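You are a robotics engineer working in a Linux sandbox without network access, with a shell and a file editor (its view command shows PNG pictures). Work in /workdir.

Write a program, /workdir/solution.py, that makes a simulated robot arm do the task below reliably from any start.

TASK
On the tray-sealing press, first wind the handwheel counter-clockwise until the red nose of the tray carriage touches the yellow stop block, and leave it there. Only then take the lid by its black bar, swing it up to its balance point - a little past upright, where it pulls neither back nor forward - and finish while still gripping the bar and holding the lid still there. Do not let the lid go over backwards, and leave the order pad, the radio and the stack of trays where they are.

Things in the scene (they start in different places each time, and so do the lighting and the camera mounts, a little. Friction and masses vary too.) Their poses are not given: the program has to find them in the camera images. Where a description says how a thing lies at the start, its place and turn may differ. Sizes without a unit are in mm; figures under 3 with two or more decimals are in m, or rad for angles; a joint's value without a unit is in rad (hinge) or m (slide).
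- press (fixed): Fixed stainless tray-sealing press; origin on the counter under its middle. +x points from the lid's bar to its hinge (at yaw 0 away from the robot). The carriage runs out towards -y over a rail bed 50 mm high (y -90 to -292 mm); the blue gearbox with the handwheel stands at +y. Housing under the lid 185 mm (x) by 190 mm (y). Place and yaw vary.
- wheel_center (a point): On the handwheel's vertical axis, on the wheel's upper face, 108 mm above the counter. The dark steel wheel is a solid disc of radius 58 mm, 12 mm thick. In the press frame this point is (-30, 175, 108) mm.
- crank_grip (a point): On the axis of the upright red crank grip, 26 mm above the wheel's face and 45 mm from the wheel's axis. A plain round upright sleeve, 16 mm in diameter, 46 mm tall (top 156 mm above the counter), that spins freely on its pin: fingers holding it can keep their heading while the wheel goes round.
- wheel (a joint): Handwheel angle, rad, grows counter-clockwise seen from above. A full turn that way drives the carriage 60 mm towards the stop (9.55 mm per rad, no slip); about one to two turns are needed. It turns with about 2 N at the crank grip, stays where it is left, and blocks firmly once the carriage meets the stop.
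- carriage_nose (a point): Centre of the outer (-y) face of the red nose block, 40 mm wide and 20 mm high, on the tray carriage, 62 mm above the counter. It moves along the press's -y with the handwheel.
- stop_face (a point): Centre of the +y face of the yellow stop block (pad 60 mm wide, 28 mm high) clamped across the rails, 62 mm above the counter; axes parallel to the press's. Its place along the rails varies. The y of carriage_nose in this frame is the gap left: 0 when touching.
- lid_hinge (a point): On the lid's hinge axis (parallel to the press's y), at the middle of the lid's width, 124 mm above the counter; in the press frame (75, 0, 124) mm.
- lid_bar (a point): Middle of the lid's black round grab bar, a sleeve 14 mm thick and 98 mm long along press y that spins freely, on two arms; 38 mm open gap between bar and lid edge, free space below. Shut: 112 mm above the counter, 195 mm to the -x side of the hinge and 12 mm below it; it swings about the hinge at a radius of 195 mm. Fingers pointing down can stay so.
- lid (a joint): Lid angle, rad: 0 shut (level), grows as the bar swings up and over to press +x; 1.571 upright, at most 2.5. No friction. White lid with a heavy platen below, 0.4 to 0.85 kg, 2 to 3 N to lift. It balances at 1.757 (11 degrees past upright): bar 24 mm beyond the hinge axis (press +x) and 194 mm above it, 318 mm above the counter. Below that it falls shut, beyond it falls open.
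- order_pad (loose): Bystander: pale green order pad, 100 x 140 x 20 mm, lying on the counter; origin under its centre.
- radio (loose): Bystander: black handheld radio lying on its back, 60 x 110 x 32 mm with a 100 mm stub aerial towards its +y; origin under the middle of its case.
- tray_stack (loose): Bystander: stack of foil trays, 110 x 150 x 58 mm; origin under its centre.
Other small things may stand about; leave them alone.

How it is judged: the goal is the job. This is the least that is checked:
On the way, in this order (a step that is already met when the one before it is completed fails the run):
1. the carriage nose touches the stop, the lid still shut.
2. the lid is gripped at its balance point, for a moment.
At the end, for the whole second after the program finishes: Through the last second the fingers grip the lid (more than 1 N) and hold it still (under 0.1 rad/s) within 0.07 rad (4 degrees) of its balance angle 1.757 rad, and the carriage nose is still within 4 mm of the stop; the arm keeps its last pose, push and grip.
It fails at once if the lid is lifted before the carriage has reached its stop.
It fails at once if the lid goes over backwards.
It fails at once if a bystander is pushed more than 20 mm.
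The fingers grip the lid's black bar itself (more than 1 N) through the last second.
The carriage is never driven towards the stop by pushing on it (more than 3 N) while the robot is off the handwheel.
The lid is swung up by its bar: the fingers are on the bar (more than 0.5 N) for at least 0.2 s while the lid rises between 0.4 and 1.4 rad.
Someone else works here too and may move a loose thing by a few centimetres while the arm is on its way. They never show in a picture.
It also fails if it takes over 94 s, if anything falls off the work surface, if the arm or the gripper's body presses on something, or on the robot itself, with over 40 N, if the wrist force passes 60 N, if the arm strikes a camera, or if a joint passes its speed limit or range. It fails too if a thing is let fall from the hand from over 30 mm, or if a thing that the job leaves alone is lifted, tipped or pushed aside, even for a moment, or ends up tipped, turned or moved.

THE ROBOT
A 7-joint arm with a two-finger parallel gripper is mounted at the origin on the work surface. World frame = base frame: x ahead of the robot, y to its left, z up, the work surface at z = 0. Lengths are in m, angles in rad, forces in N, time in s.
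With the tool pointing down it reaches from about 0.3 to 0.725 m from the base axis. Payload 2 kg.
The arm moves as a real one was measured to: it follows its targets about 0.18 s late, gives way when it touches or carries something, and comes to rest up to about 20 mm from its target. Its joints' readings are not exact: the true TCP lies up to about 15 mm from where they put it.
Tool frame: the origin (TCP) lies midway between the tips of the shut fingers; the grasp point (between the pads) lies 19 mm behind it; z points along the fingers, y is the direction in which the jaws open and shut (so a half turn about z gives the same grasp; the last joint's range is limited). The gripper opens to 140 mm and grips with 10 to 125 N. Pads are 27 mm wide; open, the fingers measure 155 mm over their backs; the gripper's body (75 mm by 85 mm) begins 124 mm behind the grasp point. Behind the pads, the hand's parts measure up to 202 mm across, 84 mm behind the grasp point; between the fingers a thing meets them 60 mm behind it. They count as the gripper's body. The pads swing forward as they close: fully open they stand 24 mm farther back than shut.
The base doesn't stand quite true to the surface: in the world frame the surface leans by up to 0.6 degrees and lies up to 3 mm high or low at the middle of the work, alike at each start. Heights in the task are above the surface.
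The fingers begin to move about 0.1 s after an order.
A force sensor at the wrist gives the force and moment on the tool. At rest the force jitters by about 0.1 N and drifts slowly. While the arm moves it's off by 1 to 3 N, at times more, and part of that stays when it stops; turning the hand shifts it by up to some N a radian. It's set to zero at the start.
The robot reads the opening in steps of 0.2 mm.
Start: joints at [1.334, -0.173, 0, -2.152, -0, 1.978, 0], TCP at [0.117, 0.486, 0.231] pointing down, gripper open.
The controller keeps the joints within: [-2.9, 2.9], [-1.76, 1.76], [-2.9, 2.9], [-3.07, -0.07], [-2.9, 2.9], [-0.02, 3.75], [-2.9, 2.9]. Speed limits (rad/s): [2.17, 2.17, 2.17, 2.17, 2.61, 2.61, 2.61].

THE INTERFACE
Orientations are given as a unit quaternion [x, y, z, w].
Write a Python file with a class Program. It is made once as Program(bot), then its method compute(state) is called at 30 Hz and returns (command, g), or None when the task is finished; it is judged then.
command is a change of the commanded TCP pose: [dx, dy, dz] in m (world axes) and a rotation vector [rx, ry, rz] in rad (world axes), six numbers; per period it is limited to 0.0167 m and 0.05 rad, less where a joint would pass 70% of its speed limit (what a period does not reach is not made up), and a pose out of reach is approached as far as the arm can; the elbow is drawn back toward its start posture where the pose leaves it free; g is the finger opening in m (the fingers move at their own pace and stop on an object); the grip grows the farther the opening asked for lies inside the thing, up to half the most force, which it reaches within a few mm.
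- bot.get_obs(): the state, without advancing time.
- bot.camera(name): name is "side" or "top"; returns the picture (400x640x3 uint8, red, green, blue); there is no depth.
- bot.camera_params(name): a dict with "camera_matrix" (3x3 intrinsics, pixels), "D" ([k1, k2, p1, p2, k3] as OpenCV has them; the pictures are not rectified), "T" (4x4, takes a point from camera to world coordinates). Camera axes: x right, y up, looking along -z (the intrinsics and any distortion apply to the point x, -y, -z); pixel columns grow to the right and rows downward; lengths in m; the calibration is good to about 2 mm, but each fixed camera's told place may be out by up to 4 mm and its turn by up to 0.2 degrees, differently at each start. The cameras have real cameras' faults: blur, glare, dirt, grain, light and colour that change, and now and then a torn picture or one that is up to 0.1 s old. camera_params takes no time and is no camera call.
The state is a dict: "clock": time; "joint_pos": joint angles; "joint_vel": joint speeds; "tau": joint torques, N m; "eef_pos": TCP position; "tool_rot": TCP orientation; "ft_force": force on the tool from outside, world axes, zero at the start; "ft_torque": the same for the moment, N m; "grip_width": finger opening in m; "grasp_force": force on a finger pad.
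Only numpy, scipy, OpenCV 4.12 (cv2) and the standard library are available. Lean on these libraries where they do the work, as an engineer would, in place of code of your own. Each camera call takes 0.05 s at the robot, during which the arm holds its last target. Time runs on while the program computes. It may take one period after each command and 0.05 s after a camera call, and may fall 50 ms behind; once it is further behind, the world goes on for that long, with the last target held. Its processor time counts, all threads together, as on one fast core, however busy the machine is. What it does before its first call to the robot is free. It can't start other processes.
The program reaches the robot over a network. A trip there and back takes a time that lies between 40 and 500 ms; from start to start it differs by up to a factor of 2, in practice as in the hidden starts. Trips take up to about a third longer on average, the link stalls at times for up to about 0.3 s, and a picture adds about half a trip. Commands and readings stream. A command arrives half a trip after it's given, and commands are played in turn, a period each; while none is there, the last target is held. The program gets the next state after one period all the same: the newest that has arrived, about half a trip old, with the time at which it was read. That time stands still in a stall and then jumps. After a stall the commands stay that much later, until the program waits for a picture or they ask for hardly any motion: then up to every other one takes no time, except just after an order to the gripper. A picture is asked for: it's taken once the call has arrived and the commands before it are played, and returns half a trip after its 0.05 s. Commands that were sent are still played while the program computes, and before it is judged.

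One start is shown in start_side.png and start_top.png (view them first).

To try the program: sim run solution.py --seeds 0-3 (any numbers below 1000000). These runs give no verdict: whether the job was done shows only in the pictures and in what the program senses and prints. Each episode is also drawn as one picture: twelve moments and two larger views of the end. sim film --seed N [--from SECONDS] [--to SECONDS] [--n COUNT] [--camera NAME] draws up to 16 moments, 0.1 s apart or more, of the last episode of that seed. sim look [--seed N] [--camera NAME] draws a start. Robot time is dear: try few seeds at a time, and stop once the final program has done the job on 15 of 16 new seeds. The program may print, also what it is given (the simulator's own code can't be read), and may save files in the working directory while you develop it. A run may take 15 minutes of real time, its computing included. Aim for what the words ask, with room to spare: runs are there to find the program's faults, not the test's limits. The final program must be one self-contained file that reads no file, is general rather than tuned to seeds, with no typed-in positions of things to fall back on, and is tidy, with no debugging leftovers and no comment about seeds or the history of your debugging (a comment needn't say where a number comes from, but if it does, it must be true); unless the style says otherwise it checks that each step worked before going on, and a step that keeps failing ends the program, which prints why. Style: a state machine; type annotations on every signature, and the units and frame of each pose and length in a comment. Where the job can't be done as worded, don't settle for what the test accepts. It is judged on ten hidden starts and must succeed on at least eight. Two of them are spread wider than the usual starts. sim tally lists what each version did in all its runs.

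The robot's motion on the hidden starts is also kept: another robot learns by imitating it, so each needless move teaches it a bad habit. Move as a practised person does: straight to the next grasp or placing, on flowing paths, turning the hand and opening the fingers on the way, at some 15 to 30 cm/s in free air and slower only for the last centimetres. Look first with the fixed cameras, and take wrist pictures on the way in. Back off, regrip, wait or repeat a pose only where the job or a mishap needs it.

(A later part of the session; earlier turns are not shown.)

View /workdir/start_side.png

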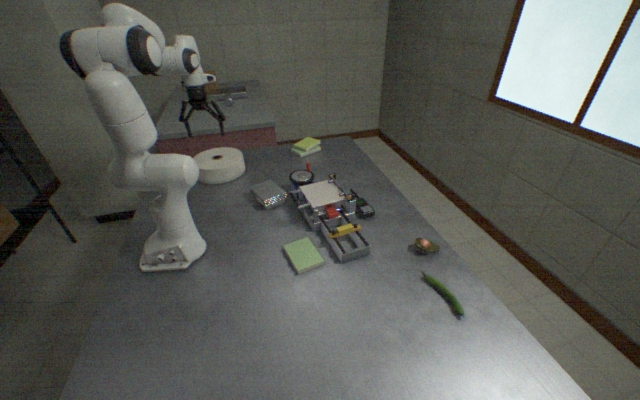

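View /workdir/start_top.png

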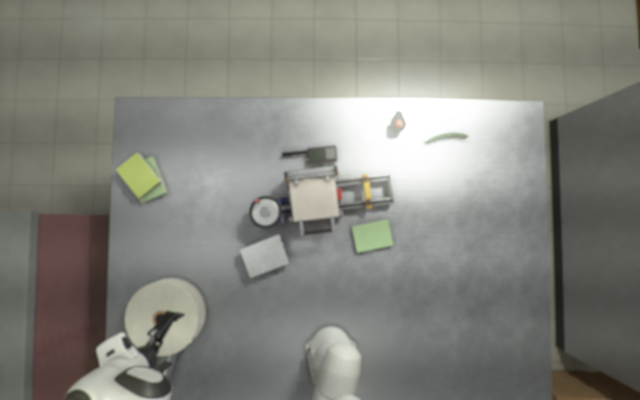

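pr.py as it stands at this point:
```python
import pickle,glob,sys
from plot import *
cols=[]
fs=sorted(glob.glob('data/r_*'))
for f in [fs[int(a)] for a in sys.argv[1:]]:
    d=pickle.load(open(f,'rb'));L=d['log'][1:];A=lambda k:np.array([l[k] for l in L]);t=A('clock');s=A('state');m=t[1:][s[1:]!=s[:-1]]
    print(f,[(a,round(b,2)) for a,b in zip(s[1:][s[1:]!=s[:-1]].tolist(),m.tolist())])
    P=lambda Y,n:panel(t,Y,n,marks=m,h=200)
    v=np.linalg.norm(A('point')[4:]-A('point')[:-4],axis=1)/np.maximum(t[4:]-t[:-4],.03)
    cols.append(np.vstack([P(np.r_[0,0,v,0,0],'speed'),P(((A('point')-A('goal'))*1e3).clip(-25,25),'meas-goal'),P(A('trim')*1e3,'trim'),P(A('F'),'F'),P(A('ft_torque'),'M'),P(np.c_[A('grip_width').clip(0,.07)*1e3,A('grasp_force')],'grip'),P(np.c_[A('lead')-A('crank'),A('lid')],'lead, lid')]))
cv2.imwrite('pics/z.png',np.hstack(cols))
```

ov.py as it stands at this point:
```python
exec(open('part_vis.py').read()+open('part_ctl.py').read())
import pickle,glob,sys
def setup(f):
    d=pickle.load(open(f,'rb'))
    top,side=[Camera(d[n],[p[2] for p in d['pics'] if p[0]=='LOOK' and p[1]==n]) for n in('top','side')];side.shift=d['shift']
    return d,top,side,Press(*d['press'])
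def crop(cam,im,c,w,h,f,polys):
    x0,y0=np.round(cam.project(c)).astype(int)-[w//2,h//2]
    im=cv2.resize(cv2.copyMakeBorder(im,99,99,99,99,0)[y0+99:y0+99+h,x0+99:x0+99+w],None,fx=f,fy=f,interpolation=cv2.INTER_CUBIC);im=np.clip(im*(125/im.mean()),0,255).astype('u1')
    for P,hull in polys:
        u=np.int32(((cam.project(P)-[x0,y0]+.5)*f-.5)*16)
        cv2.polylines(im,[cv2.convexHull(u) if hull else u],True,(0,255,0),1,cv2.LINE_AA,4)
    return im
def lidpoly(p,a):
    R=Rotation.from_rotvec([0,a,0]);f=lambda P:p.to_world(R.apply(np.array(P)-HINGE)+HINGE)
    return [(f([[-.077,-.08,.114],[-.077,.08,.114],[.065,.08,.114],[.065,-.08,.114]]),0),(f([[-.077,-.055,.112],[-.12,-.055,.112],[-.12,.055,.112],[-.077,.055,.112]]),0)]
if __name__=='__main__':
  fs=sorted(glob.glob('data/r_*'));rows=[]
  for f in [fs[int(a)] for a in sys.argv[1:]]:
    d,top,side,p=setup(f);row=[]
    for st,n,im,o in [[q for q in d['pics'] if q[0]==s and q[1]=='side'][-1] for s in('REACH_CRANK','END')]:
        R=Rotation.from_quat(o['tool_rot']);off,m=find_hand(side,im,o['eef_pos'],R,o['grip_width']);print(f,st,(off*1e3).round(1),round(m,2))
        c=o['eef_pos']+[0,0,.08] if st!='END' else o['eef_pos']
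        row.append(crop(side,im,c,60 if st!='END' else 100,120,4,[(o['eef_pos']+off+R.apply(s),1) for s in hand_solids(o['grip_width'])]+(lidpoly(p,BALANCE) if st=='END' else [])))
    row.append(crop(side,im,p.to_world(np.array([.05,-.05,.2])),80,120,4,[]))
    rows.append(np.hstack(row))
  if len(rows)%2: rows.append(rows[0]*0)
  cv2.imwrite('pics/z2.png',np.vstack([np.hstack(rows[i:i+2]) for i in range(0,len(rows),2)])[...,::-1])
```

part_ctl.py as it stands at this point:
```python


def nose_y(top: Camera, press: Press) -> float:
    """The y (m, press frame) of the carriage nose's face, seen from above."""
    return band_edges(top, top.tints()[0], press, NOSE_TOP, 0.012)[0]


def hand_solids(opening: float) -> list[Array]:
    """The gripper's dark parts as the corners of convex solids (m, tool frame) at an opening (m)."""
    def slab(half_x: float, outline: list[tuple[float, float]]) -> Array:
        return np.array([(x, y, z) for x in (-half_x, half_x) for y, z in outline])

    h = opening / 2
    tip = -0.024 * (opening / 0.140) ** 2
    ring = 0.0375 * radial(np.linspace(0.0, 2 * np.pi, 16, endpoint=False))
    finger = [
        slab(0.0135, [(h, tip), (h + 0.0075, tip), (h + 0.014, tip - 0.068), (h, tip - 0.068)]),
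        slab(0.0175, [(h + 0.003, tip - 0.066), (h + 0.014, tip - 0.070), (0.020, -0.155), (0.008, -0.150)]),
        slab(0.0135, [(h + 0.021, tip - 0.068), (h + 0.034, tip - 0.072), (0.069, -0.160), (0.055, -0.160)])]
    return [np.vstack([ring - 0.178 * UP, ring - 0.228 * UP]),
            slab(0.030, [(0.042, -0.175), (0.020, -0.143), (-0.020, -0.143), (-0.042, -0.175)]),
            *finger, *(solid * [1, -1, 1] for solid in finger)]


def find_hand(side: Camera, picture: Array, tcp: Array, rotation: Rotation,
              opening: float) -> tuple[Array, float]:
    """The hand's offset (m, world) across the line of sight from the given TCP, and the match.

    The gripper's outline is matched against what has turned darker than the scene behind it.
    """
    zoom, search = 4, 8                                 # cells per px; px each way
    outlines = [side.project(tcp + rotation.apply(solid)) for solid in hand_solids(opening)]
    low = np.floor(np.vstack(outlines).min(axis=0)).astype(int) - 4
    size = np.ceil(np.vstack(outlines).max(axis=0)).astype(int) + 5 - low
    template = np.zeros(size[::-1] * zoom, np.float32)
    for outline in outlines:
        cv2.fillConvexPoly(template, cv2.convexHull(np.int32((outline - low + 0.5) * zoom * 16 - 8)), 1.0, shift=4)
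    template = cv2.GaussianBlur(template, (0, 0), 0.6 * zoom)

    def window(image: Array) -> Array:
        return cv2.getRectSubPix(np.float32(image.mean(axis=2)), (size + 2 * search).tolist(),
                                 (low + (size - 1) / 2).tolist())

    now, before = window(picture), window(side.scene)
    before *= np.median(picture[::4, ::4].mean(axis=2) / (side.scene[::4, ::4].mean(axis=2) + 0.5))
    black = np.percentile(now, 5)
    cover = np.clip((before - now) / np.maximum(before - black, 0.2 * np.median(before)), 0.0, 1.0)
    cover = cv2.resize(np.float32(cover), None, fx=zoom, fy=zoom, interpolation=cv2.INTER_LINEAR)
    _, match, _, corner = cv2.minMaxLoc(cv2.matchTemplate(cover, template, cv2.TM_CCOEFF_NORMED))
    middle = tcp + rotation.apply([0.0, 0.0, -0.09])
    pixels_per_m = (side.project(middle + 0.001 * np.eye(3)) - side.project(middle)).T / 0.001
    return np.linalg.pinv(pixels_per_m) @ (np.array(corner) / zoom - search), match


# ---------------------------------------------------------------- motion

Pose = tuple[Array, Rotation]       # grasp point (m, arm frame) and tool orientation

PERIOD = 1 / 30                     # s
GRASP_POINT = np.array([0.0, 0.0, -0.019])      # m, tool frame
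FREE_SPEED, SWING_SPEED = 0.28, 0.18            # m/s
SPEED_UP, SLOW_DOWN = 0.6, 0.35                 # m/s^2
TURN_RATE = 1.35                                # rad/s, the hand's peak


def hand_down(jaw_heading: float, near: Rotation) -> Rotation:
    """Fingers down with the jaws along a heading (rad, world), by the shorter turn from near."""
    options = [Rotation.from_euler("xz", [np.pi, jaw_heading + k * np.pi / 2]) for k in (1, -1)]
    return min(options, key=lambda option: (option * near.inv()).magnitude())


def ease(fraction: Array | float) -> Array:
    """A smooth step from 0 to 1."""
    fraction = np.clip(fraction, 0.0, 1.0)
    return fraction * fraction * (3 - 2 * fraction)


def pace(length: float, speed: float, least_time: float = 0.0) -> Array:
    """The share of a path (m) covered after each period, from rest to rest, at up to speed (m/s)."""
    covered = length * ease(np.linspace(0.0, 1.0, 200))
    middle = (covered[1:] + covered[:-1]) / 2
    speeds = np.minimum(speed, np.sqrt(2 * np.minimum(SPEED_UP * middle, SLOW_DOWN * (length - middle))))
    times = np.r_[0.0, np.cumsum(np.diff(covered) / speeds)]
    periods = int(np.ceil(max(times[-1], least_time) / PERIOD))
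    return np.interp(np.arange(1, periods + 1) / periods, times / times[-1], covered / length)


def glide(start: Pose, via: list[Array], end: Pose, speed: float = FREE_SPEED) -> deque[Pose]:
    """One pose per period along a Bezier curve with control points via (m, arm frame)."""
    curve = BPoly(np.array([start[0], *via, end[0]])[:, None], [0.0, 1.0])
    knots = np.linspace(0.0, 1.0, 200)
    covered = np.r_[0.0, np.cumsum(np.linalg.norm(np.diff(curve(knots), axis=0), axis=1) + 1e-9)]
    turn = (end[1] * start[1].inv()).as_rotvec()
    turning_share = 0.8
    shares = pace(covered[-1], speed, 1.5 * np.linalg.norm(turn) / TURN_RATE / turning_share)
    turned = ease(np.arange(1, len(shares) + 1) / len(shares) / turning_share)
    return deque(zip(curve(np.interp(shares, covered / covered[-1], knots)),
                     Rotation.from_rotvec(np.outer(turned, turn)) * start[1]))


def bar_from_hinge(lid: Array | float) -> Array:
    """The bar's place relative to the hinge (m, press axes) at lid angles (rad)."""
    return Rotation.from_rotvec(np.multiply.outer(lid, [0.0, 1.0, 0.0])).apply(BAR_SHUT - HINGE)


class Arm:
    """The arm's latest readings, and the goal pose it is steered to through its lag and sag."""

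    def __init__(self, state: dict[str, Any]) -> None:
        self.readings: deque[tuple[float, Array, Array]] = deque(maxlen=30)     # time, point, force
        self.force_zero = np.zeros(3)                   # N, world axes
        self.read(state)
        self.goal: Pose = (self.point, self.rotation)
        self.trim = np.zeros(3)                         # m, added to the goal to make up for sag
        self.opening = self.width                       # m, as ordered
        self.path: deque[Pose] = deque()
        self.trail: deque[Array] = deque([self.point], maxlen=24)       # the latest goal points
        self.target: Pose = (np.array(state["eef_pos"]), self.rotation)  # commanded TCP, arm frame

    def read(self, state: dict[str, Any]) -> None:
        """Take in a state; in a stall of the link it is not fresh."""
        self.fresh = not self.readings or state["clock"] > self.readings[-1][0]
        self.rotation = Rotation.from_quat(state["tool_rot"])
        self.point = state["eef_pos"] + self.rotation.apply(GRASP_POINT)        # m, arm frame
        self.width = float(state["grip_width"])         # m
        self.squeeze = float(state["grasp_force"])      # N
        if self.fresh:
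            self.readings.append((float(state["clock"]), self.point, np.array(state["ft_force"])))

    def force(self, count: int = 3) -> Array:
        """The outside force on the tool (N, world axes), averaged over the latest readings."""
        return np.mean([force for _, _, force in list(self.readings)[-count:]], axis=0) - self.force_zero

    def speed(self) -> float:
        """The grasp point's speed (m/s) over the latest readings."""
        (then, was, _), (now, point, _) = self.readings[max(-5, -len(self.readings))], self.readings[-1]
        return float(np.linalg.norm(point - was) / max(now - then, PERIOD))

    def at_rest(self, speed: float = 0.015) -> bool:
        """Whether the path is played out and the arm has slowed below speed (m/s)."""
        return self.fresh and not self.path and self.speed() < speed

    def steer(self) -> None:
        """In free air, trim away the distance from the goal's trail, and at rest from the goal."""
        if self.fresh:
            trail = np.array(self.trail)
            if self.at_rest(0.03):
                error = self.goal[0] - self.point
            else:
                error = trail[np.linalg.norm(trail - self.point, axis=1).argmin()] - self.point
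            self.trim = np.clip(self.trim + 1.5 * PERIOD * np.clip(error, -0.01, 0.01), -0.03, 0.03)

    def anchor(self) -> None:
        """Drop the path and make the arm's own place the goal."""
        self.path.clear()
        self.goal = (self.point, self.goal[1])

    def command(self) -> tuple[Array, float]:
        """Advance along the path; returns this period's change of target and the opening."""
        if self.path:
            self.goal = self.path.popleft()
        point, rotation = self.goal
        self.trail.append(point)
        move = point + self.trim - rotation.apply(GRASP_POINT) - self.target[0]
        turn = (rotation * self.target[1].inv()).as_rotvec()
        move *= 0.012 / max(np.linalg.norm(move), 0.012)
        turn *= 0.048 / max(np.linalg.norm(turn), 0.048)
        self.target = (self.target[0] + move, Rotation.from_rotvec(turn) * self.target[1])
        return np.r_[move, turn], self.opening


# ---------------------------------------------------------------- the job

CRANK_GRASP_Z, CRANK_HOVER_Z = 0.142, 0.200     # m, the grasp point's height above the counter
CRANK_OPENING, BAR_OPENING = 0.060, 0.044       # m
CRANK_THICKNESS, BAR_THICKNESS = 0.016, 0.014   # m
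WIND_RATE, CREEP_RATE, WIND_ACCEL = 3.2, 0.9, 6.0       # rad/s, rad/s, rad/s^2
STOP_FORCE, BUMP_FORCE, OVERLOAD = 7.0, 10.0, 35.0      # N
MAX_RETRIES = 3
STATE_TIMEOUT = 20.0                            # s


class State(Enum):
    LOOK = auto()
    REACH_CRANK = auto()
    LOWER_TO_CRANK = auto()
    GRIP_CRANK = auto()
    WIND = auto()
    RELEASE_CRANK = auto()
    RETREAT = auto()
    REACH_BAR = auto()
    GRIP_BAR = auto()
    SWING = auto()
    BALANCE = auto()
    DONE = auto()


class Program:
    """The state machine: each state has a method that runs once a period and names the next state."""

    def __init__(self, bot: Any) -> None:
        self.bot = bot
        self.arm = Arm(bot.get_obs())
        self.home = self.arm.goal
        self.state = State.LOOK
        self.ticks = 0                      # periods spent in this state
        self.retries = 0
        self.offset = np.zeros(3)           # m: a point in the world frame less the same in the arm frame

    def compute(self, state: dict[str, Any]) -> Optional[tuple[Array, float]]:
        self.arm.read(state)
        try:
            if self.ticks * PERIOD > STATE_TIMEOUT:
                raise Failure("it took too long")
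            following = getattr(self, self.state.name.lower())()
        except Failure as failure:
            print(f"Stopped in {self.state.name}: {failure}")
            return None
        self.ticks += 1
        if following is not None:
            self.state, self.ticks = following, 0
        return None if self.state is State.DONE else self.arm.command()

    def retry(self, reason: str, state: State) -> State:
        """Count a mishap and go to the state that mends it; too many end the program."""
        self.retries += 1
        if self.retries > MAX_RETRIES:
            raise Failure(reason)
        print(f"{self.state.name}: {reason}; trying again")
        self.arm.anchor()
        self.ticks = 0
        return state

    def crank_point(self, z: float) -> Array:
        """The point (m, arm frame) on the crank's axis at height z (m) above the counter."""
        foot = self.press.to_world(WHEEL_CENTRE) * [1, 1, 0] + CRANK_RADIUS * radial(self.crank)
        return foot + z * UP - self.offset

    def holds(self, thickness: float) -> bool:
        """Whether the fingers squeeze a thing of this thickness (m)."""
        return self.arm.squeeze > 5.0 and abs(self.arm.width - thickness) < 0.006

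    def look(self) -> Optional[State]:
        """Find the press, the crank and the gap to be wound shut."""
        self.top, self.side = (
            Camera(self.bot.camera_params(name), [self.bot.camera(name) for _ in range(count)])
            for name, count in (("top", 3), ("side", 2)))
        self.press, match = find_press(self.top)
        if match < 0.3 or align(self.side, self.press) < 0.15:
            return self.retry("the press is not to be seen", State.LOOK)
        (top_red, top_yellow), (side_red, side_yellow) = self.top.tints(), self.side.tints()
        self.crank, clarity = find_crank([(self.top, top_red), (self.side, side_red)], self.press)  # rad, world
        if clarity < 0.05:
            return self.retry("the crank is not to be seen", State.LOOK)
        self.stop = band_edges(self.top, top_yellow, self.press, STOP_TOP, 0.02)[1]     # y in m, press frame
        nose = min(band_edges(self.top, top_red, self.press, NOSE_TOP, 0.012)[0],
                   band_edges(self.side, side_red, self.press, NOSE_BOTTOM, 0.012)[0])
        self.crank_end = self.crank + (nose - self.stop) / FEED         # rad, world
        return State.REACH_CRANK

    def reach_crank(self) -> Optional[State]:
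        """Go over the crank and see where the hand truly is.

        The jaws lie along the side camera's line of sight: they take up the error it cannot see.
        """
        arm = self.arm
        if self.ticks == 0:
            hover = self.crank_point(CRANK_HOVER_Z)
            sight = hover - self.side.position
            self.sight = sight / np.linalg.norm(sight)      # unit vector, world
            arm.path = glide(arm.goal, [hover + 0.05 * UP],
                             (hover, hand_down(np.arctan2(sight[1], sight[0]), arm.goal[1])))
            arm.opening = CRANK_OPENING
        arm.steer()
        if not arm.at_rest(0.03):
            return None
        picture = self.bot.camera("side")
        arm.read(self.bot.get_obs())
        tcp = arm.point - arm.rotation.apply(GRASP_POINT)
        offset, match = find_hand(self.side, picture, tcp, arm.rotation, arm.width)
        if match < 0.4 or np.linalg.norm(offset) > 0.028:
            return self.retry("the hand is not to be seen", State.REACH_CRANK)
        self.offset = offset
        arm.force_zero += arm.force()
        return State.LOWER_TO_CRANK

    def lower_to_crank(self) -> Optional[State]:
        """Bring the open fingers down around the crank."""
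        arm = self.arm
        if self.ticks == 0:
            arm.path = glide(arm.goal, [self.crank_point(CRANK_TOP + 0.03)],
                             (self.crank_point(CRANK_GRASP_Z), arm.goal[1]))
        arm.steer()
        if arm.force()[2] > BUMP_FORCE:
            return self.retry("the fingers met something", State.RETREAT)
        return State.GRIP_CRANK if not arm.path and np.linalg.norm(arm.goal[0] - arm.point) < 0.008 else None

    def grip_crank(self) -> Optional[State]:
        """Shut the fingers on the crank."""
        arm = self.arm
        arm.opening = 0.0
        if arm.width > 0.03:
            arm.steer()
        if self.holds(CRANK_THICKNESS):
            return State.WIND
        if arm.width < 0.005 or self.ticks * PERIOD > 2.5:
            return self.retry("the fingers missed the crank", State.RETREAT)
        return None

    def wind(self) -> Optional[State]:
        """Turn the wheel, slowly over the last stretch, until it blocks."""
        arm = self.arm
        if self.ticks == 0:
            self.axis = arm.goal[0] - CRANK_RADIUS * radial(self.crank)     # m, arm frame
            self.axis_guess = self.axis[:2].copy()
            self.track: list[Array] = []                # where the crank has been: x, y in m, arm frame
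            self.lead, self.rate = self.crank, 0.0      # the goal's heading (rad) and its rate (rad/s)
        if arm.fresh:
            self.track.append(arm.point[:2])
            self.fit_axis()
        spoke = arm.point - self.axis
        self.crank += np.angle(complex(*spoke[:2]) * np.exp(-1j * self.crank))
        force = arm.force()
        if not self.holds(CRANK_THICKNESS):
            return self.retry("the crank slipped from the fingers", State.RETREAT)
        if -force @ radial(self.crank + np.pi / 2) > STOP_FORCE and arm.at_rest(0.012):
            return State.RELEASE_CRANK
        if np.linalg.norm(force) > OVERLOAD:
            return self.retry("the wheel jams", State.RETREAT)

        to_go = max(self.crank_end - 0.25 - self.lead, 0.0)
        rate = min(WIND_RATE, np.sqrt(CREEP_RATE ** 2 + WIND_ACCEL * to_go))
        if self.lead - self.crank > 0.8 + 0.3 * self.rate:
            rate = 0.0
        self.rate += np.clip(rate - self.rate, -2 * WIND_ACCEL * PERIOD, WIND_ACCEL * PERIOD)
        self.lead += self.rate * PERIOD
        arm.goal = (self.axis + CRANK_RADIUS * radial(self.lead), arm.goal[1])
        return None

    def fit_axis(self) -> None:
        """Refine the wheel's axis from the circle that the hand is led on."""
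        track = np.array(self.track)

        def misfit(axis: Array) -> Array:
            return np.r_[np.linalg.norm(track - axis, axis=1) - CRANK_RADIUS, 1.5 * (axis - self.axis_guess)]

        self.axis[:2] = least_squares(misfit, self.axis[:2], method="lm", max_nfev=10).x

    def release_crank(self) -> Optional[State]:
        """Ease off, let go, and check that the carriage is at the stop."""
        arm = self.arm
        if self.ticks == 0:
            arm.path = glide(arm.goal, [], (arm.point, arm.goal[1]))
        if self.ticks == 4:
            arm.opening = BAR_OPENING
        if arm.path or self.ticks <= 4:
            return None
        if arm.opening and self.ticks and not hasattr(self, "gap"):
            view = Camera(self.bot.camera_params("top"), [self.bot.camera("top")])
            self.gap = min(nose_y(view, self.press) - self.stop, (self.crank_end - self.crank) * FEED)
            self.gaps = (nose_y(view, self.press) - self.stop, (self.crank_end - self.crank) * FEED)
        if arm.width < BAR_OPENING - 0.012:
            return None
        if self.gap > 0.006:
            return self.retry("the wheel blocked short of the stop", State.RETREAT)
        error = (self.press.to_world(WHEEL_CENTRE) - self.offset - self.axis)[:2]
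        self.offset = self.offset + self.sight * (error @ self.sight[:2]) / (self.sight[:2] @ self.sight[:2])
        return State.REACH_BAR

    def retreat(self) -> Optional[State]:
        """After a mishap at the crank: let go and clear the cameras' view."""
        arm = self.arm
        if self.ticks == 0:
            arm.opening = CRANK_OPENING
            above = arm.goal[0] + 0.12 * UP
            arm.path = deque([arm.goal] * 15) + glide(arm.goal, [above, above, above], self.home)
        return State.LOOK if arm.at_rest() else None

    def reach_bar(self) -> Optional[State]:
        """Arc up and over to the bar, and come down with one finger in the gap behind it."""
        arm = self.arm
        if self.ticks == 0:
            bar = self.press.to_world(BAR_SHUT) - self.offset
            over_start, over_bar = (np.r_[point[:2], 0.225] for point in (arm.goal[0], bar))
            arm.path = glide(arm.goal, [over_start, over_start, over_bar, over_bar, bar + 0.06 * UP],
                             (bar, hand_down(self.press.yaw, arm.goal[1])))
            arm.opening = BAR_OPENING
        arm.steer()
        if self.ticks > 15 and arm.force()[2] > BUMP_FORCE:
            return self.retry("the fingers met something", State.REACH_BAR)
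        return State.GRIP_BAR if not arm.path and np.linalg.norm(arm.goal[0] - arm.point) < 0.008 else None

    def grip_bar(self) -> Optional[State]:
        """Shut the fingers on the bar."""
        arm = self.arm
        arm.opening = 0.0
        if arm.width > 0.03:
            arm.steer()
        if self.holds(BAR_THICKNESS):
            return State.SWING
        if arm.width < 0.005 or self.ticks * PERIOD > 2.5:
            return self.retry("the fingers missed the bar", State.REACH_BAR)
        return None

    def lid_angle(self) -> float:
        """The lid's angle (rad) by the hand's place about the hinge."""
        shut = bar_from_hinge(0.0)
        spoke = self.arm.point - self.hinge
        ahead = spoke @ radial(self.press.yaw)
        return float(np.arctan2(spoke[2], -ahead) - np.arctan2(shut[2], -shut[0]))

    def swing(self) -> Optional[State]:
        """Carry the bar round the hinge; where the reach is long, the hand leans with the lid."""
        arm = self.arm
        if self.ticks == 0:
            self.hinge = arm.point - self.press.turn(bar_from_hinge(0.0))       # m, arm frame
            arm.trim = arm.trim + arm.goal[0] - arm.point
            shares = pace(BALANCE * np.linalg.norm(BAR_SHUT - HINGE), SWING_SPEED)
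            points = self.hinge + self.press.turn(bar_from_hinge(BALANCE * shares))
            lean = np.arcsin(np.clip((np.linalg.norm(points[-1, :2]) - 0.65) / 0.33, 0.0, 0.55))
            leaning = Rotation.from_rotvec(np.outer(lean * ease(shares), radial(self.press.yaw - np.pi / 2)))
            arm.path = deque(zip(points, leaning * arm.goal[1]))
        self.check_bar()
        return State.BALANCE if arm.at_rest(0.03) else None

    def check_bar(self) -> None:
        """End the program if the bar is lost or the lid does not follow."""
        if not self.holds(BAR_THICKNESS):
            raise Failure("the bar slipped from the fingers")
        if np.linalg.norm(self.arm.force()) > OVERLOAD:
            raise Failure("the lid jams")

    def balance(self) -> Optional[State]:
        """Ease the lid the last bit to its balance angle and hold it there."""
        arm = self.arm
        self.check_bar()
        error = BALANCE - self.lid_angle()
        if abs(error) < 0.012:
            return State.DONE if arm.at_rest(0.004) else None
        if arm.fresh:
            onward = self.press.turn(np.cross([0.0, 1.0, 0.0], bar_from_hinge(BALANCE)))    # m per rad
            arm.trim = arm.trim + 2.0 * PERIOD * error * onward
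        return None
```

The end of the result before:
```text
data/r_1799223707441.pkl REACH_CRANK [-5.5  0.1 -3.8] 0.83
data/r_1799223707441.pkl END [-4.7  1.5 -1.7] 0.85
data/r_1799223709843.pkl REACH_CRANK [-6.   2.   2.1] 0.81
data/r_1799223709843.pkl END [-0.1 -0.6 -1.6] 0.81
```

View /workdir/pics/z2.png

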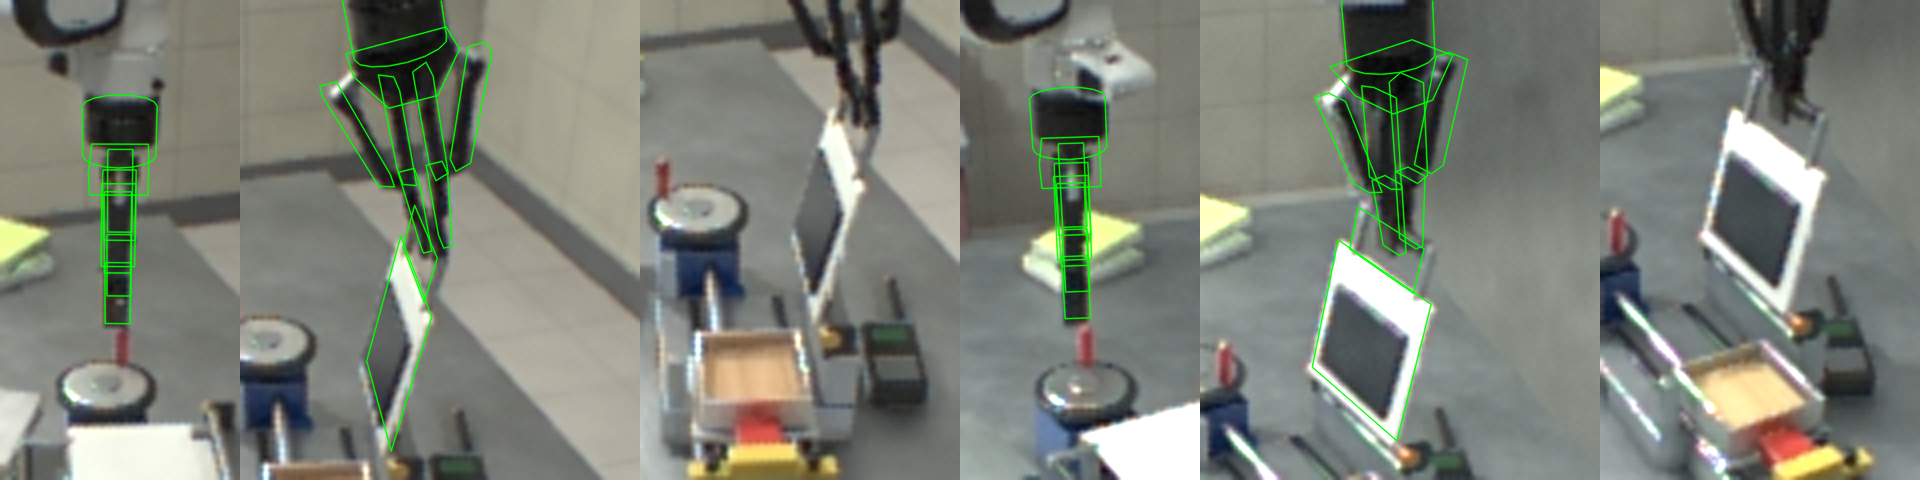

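```bash
cd /workdir; python3 - <<'E'
s=open('part_ctl.py').read()
def rep(a,b):
    global s
    assert s.count(a)==1,a
    s=s.replace(a,b)
rep('''        """In free air, trim away the distance from the goal's trail, and at rest from the goal."""
        if self.fresh:
            trail = np.array(self.trail)
            if self.at_rest(0.03):
                error = self.goal[0] - self.point
            else:
                error = trail[np.linalg.norm(trail - self.point, axis=1).argmin()] - self.point
            self.trim = np.clip(self.trim + 1.5 * PERIOD * np.clip(error, -0.01, 0.01), -0.03, 0.03)
''','''        """In free air, trim away the distance from the goal's trail, and at rest from the goal.

        At speed the lagging arm cuts corners, which is no lasting error and is left alone.
        """
        if not self.fresh or self.speed() > 0.15:
            return
        if self.at_rest(0.03):
            error = self.goal[0] - self.point
        else:
            trail = np.linspace(list(self.trail)[:-1], list(self.trail)[1:], 5).reshape(-1, 3)
            error = trail[np.linalg.norm(trail - self.point, axis=1).argmin()] - self.point
        self.trim = np.clip(self.trim + 2.0 * PERIOD * np.clip(error, -0.01, 0.01), -0.03, 0.03)
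''')
rep("deque([self.point], maxlen=24) ","deque([self.point] * 2, maxlen=24)")
rep("        self.ticks = 0\n        return state","        return state")
rep("(nose - self.stop) / FEED ","(nose - self.stop + 2 * COLOUR_BLEED) / FEED ")
rep("MAX_RETRIES = 3","COLOUR_BLEED = 0.0025                           # m, by which a coloured block's edge looks too far out\nMAX_RETRIES = 3")
rep('''        if -force @ radial(self.crank + np.pi / 2) > STOP_FORCE and arm.at_rest(0.012):
''','''        pushing = self.lead - self.crank > 0.3 and -force @ radial(self.crank + np.pi / 2) > STOP_FORCE
        if pushing and arm.at_rest(0.012):
''')
rep('''            shares = pace(BALANCE * np.linalg.norm(BAR_SHUT - HINGE), SWING_SPEED)
            points = self.hinge + self.press.turn(bar_from_hinge(BALANCE * shares))
''','''            shares = pace(SWING_END * np.linalg.norm(BAR_SHUT - HINGE), SWING_SPEED)
            points = self.hinge + self.press.turn(bar_from_hinge(SWING_END * shares))
''')
rep("MAX_RETRIES = 3","SWING_END = BALANCE - 0.025                     # rad; the rest is eased on by feedback, without a reversal\nMAX_RETRIES = 3")
rep("if abs(error) < 0.012:","if abs(error) < 0.015:")
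rep("arm.trim + 2.0 * PERIOD * error * onward","arm.trim + 2.5 * PERIOD * error * onward")
open('part_ctl.py','w').write(s)
E
cat > ev.py <<'E'
from ov import *
def lid_vis(d,side,p):
    im=[q for q in d['pics'] if q[0]=='END' and q[1]=='side'][-1][2]
    g=np.log(np.float32(im).mean(2)+10); best=[]
    A=np.arange(1.55,1.95,.002)
    for a in A:
        R=Rotation.from_rotvec([0,a,0]);f=lambda P:p.to_world(R.apply(P-HINGE)+HINGE)
        e=np.linspace([-.072,-.08,.115],[-.0,-.08,.115],16);u=side.project(f(e));t=u[-1]-u[0];n=np.array([t[1],-t[0]])/np.linalg.norm(t);n*=np.sign(n[0])
        S=lambda u:map_coordinates(g,[u[:,1],u[:,0]],order=1)
        best.append(np.mean(S(u-.7*n)-S(u+.7*n)))
    best=np.array(best);return A[best.argmax()],best.max()
fs=sorted(glob.glob('data/r_*'))
for f in fs[int(sys.argv[1]):]:
    d,top,side,p=setup(f);L=d['log'];A=lambda k:np.array([l[k] for l in L]);s=A('state');t=A('clock')
    if 'SWING' not in s: print(f,'no swing');continue
    st,n,im,o=[q for q in d['pics'] if q[0]=='END' and q[1]=='side'][-1]
    R=Rotation.from_quat(o['tool_rot']);off,m=find_hand(side,im,o['eef_pos'],R,o['grip_width'])
    P=o['eef_pos']+R.apply(GRASP_POINT)+off;los=P-side.position;ey=radial(p.yaw+np.pi/2);H=p.to_world(HINGE)
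    P=P-los*((P-H)@ey)/(los@ey);q=Press(0,0,-p.yaw).turn(P-H);ah=np.arctan2(q[2],-q[0])+np.arctan2(12,195)
    i=np.flatnonzero(s=='GRIP_BAR');j=np.flatnonzero(s=='SWING')[0];inv=Press(0,0,-p.yaw)
    bar=A('point')[j+4]; barerr=inv.turn(bar-A('goal')[i[-1]])*1e3; clear=inv.turn(A('point')[i[0]-6:i[0]+3]-bar)[:,0]*1e3
    k=np.flatnonzero(s=='WIND')[0]
    lv=lid_vis(d,side,p);aft=A('lid')[s=='AFTER']
    print(f[-9:-4],np.round(d['press'],2),'off',(d['offset']*1e3).round(0),'gaps',(np.array(d['gaps'])*1e3).round(1),'crankerr',((A('point')[k+3]-A('goal')[k-1])*1e3).round(0),'barerr',barerr.round(0),'desc %.0f..%.0f'%(clear.min(),clear.max()),
      '| lid-bal kin %+.3f hand %+.3f (%.2f r%.0f) edge %+.3f (%.2f) drift %.3f'%(aft[-1]-BALANCE,ah-BALANCE,m,np.hypot(q[0],q[2])*1e3,lv[0]-BALANCE,lv[1],np.ptp(aft)),'Tbal %.1f T %.1f'%((s=='BALANCE').sum()/30,t[s=='AFTER'][0]))
E
cat part_vis.py part_ctl.py part_dev.py > dev.py; sim run dev.py --seeds 2-7 | grep -v drawn; python3 ev.py 0; python3 pr.py -2 -1;python3 ov.py -6 -5 -4 -3 -2 -1
```

View /workdir/pics/z.png

View /workdir/pics/z2.png

```text
seed 2: ran (19.07 s, 0.23 s of it while the program computed)
  peaks (forces smoothed over 0.04 s; joint_speed as a share of its limit): {'wrist_N': 11.38, 'joint_speed': 0.55}
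  printed:
    /workdir/data/r_1799223840888.pkl DONE [ 0.632 -0.077 -0.193] off [-4.4  1.8 -4.9] gaps [-1.5 -2.8] lid 1.749
seed 3: ran (18.09 s, 0.16 s of it while the program computed)
  peaks (forces smoothed over 0.04 s; joint_speed as a share of its limit): {'wrist_N': 15.23, 'joint_speed': 0.38}
  printed:
    /workdir/data/r_1799223843276.pkl DONE [0.549 0.019 0.054] off [-4.5 -4.  18.3] gaps [0.5 0.2] lid 1.746
seed 4: ran (19.32 s, 0.17 s of it while the program computed)
  peaks (forces smoothed over 0.04 s; joint_speed as a share of its limit): {'wrist_N': 10.88, 'joint_speed': 0.64}
  printed:
    /workdir/data/r_1799223844292.pkl DONE [ 0.598  0.11  -0.198] off [-5.1 -1.6  1.4] gaps [2.  0.3] lid 1.746
seed 5: ran (19.7 s, 0.17 s of it while the program computed)
  peaks (forces smoothed over 0.04 s; joint_speed as a share of its limit): {'wrist_N': 13.48, 'joint_speed': 0.47}
  printed:
    /workdir/data/r_1799223844608.pkl DONE [ 0.527  0.142 -0.098] off [-6.1 -2.4  6.7] gaps [ 2.  -9.7] lid 1.766
seed 6: ran (20.77 s, 0.15 s of it while the program computed)
  peaks (forces smoothed over 0.04 s; joint_speed as a share of its limit): {'wrist_N': 12.64, 'joint_speed': 0.38}
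  printed:
    /workdir/data/r_1799223871908.pkl DONE [ 0.578  0.035 -0.046] off [-5.6 -2.1 15.4] gaps [1.5 2.3] lid 1.755
seed 7: ran (19.44 s, 0.17 s of it while the program computed)
  peaks (forces smoothed over 0.04 s; joint_speed as a share of its limit): {'wrist_N': 13.37, 'joint_speed': 0.41}
  printed:
    /workdir/data/r_1799223871238.pkl DONE [ 0.572  0.159 -0.122] off [-6.3 -4.9 15.2] gaps [2.5 0.9] lid 1.766
6 run
07441 [ 0.62 -0.01 -0.23] off [-5.  1. -4.] gaps [ 1.  -4.9] crankerr [ 1. -2. -1.] barerr [ 2. -1.  5.] desc -10..-8 | lid-bal kin +0.003 hand +0.021 (0.85 r202) edge -0.015 (0.30) drift 0.009 Tbal 1.9 T 18.1
09843 [0.59 0.02 0.24] off [-6.  3.  2.] gaps [-0.5 -7.1] crankerr [ 4. -1.  0.] barerr [1. 2. 3.] desc -8..-8 | lid-bal kin -0.001 hand +0.069 (0.81 r195) edge +0.003 (0.39) drift 0.012 Tbal 2.0 T 18.5
40888 [ 0.63 -0.08 -0.19] off [-4.  2. -5.] gaps [-1.5 -2.8] crankerr [ 2. -2.  0.] barerr [ 1. -1.  5.] desc -4..-3 | lid-bal kin -0.008 hand +0.010 (0.85 r203) edge +0.177 (0.01) drift 0.002 Tbal 0.1 T 16.5
43276 [0.55 0.02 0.05] off [-5. -4. 18.] gaps [0.5 0.2] crankerr [ 6. 10.  7.] barerr [2. 0. 2.] desc -6..-5 | lid-bal kin -0.011 hand +0.032 (0.83 r179) edge +0.109 (-0.00) drift 0.002 Tbal 0.1 T 15.4
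44292 [ 0.6   0.11 -0.2 ] off [-5. -2.  1.] gaps [2.  0.3] crankerr [3. 3. 1.] barerr [ 3. -2.  6.] desc -9..-7 | lid-bal kin -0.011 hand +0.008 (0.87 r198) edge -0.017 (0.41) drift 0.001 Tbal 0.2 T 16.7
44608 [ 0.53  0.14 -0.1 ] off [-6. -2.  7.] gaps [ 2.  -9.7] crankerr [ 4.  4. -1.] barerr [-0. -1.  4.] desc -6..-4 | lid-bal kin +0.009 hand +0.029 (0.87 r193) edge -0.025 (0.31) drift 0.003 Tbal 0.1 T 17.1
71238 [ 0.57  0.16 -0.12] off [-6. -5. 15.] gaps [2.5 0.9] crankerr [ 3. 10.  7.] barerr [ 3. -2.  2.] desc -4..-4 | lid-bal kin +0.009 hand +0.029 (0.87 r182) edge -0.207 (0.06) drift 0.024 Tbal 0.7 T 16.6
71908 [ 0.58  0.03 -0.05] off [-6. -2. 15.] gaps [1.5 2.3] crankerr [5. 7. 6.] barerr [ 1. -1.  3.] desc -6..-5 | lid-bal kin -0.002 hand +0.042 (0.82 r184) edge -0.041 (0.11) drift 0.017 Tbal 1.8 T 18.1
data/r_1799223871238.pkl [('LOWER_TO_CRANK', 4.09), ('GRIP_CRANK', 4.99), ('WIND', 5.39), ('RELEASE_CRANK', 9.22), ('REACH_BAR', 10.01), ('GRIP_BAR', 12.44), ('SWING', 13.04), ('BALANCE', 15.97), ('AFTER', 16.65)]
data/r_1799223871908.pkl [('LOWER_TO_CRANK', 4.3), ('GRIP_CRANK', 5.23), ('WIND', 5.67), ('RELEASE_CRANK', 9.79), ('REACH_BAR', 10.48), ('GRIP_BAR', 12.91), ('SWING', 13.42), ('BALANCE', 16.3), ('AFTER', 18.07)]
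data/r_1799223840888.pkl REACH_CRANK [-5.1  0.  -3.9] 0.83
data/r_1799223840888.pkl END [-3.6  1.4 -1.1] 0.85
data/r_1799223843276.pkl REACH_CRANK [-2.7  6.2 13.3] 0.84
data/r_1799223843276.pkl END [-2.5  0.2 -1.7] 0.83
data/r_1799223844292.pkl REACH_CRANK [-4.4  1.2  0.2] 0.83
data/r_1799223844292.pkl END [-5.3  1.5 -1.7] 0.87
data/r_1799223844608.pkl REACH_CRANK [-5.   2.8  4.3] 0.81
data/r_1799223844608.pkl END [-3.6  1.5  0.9] 0.87
data/r_1799223871238.pkl REACH_CRANK [-4.2  5.  10.9] 0.84
data/r_1799223871238.pkl END [-6.6  1.8 -1.7] 0.87
data/r_1799223871908.pkl REACH_CRANK [-3.8  5.7 11.6] 0.83
data/r_1799223871908.pkl END [-3.1  1.6  0.7] 0.82
```

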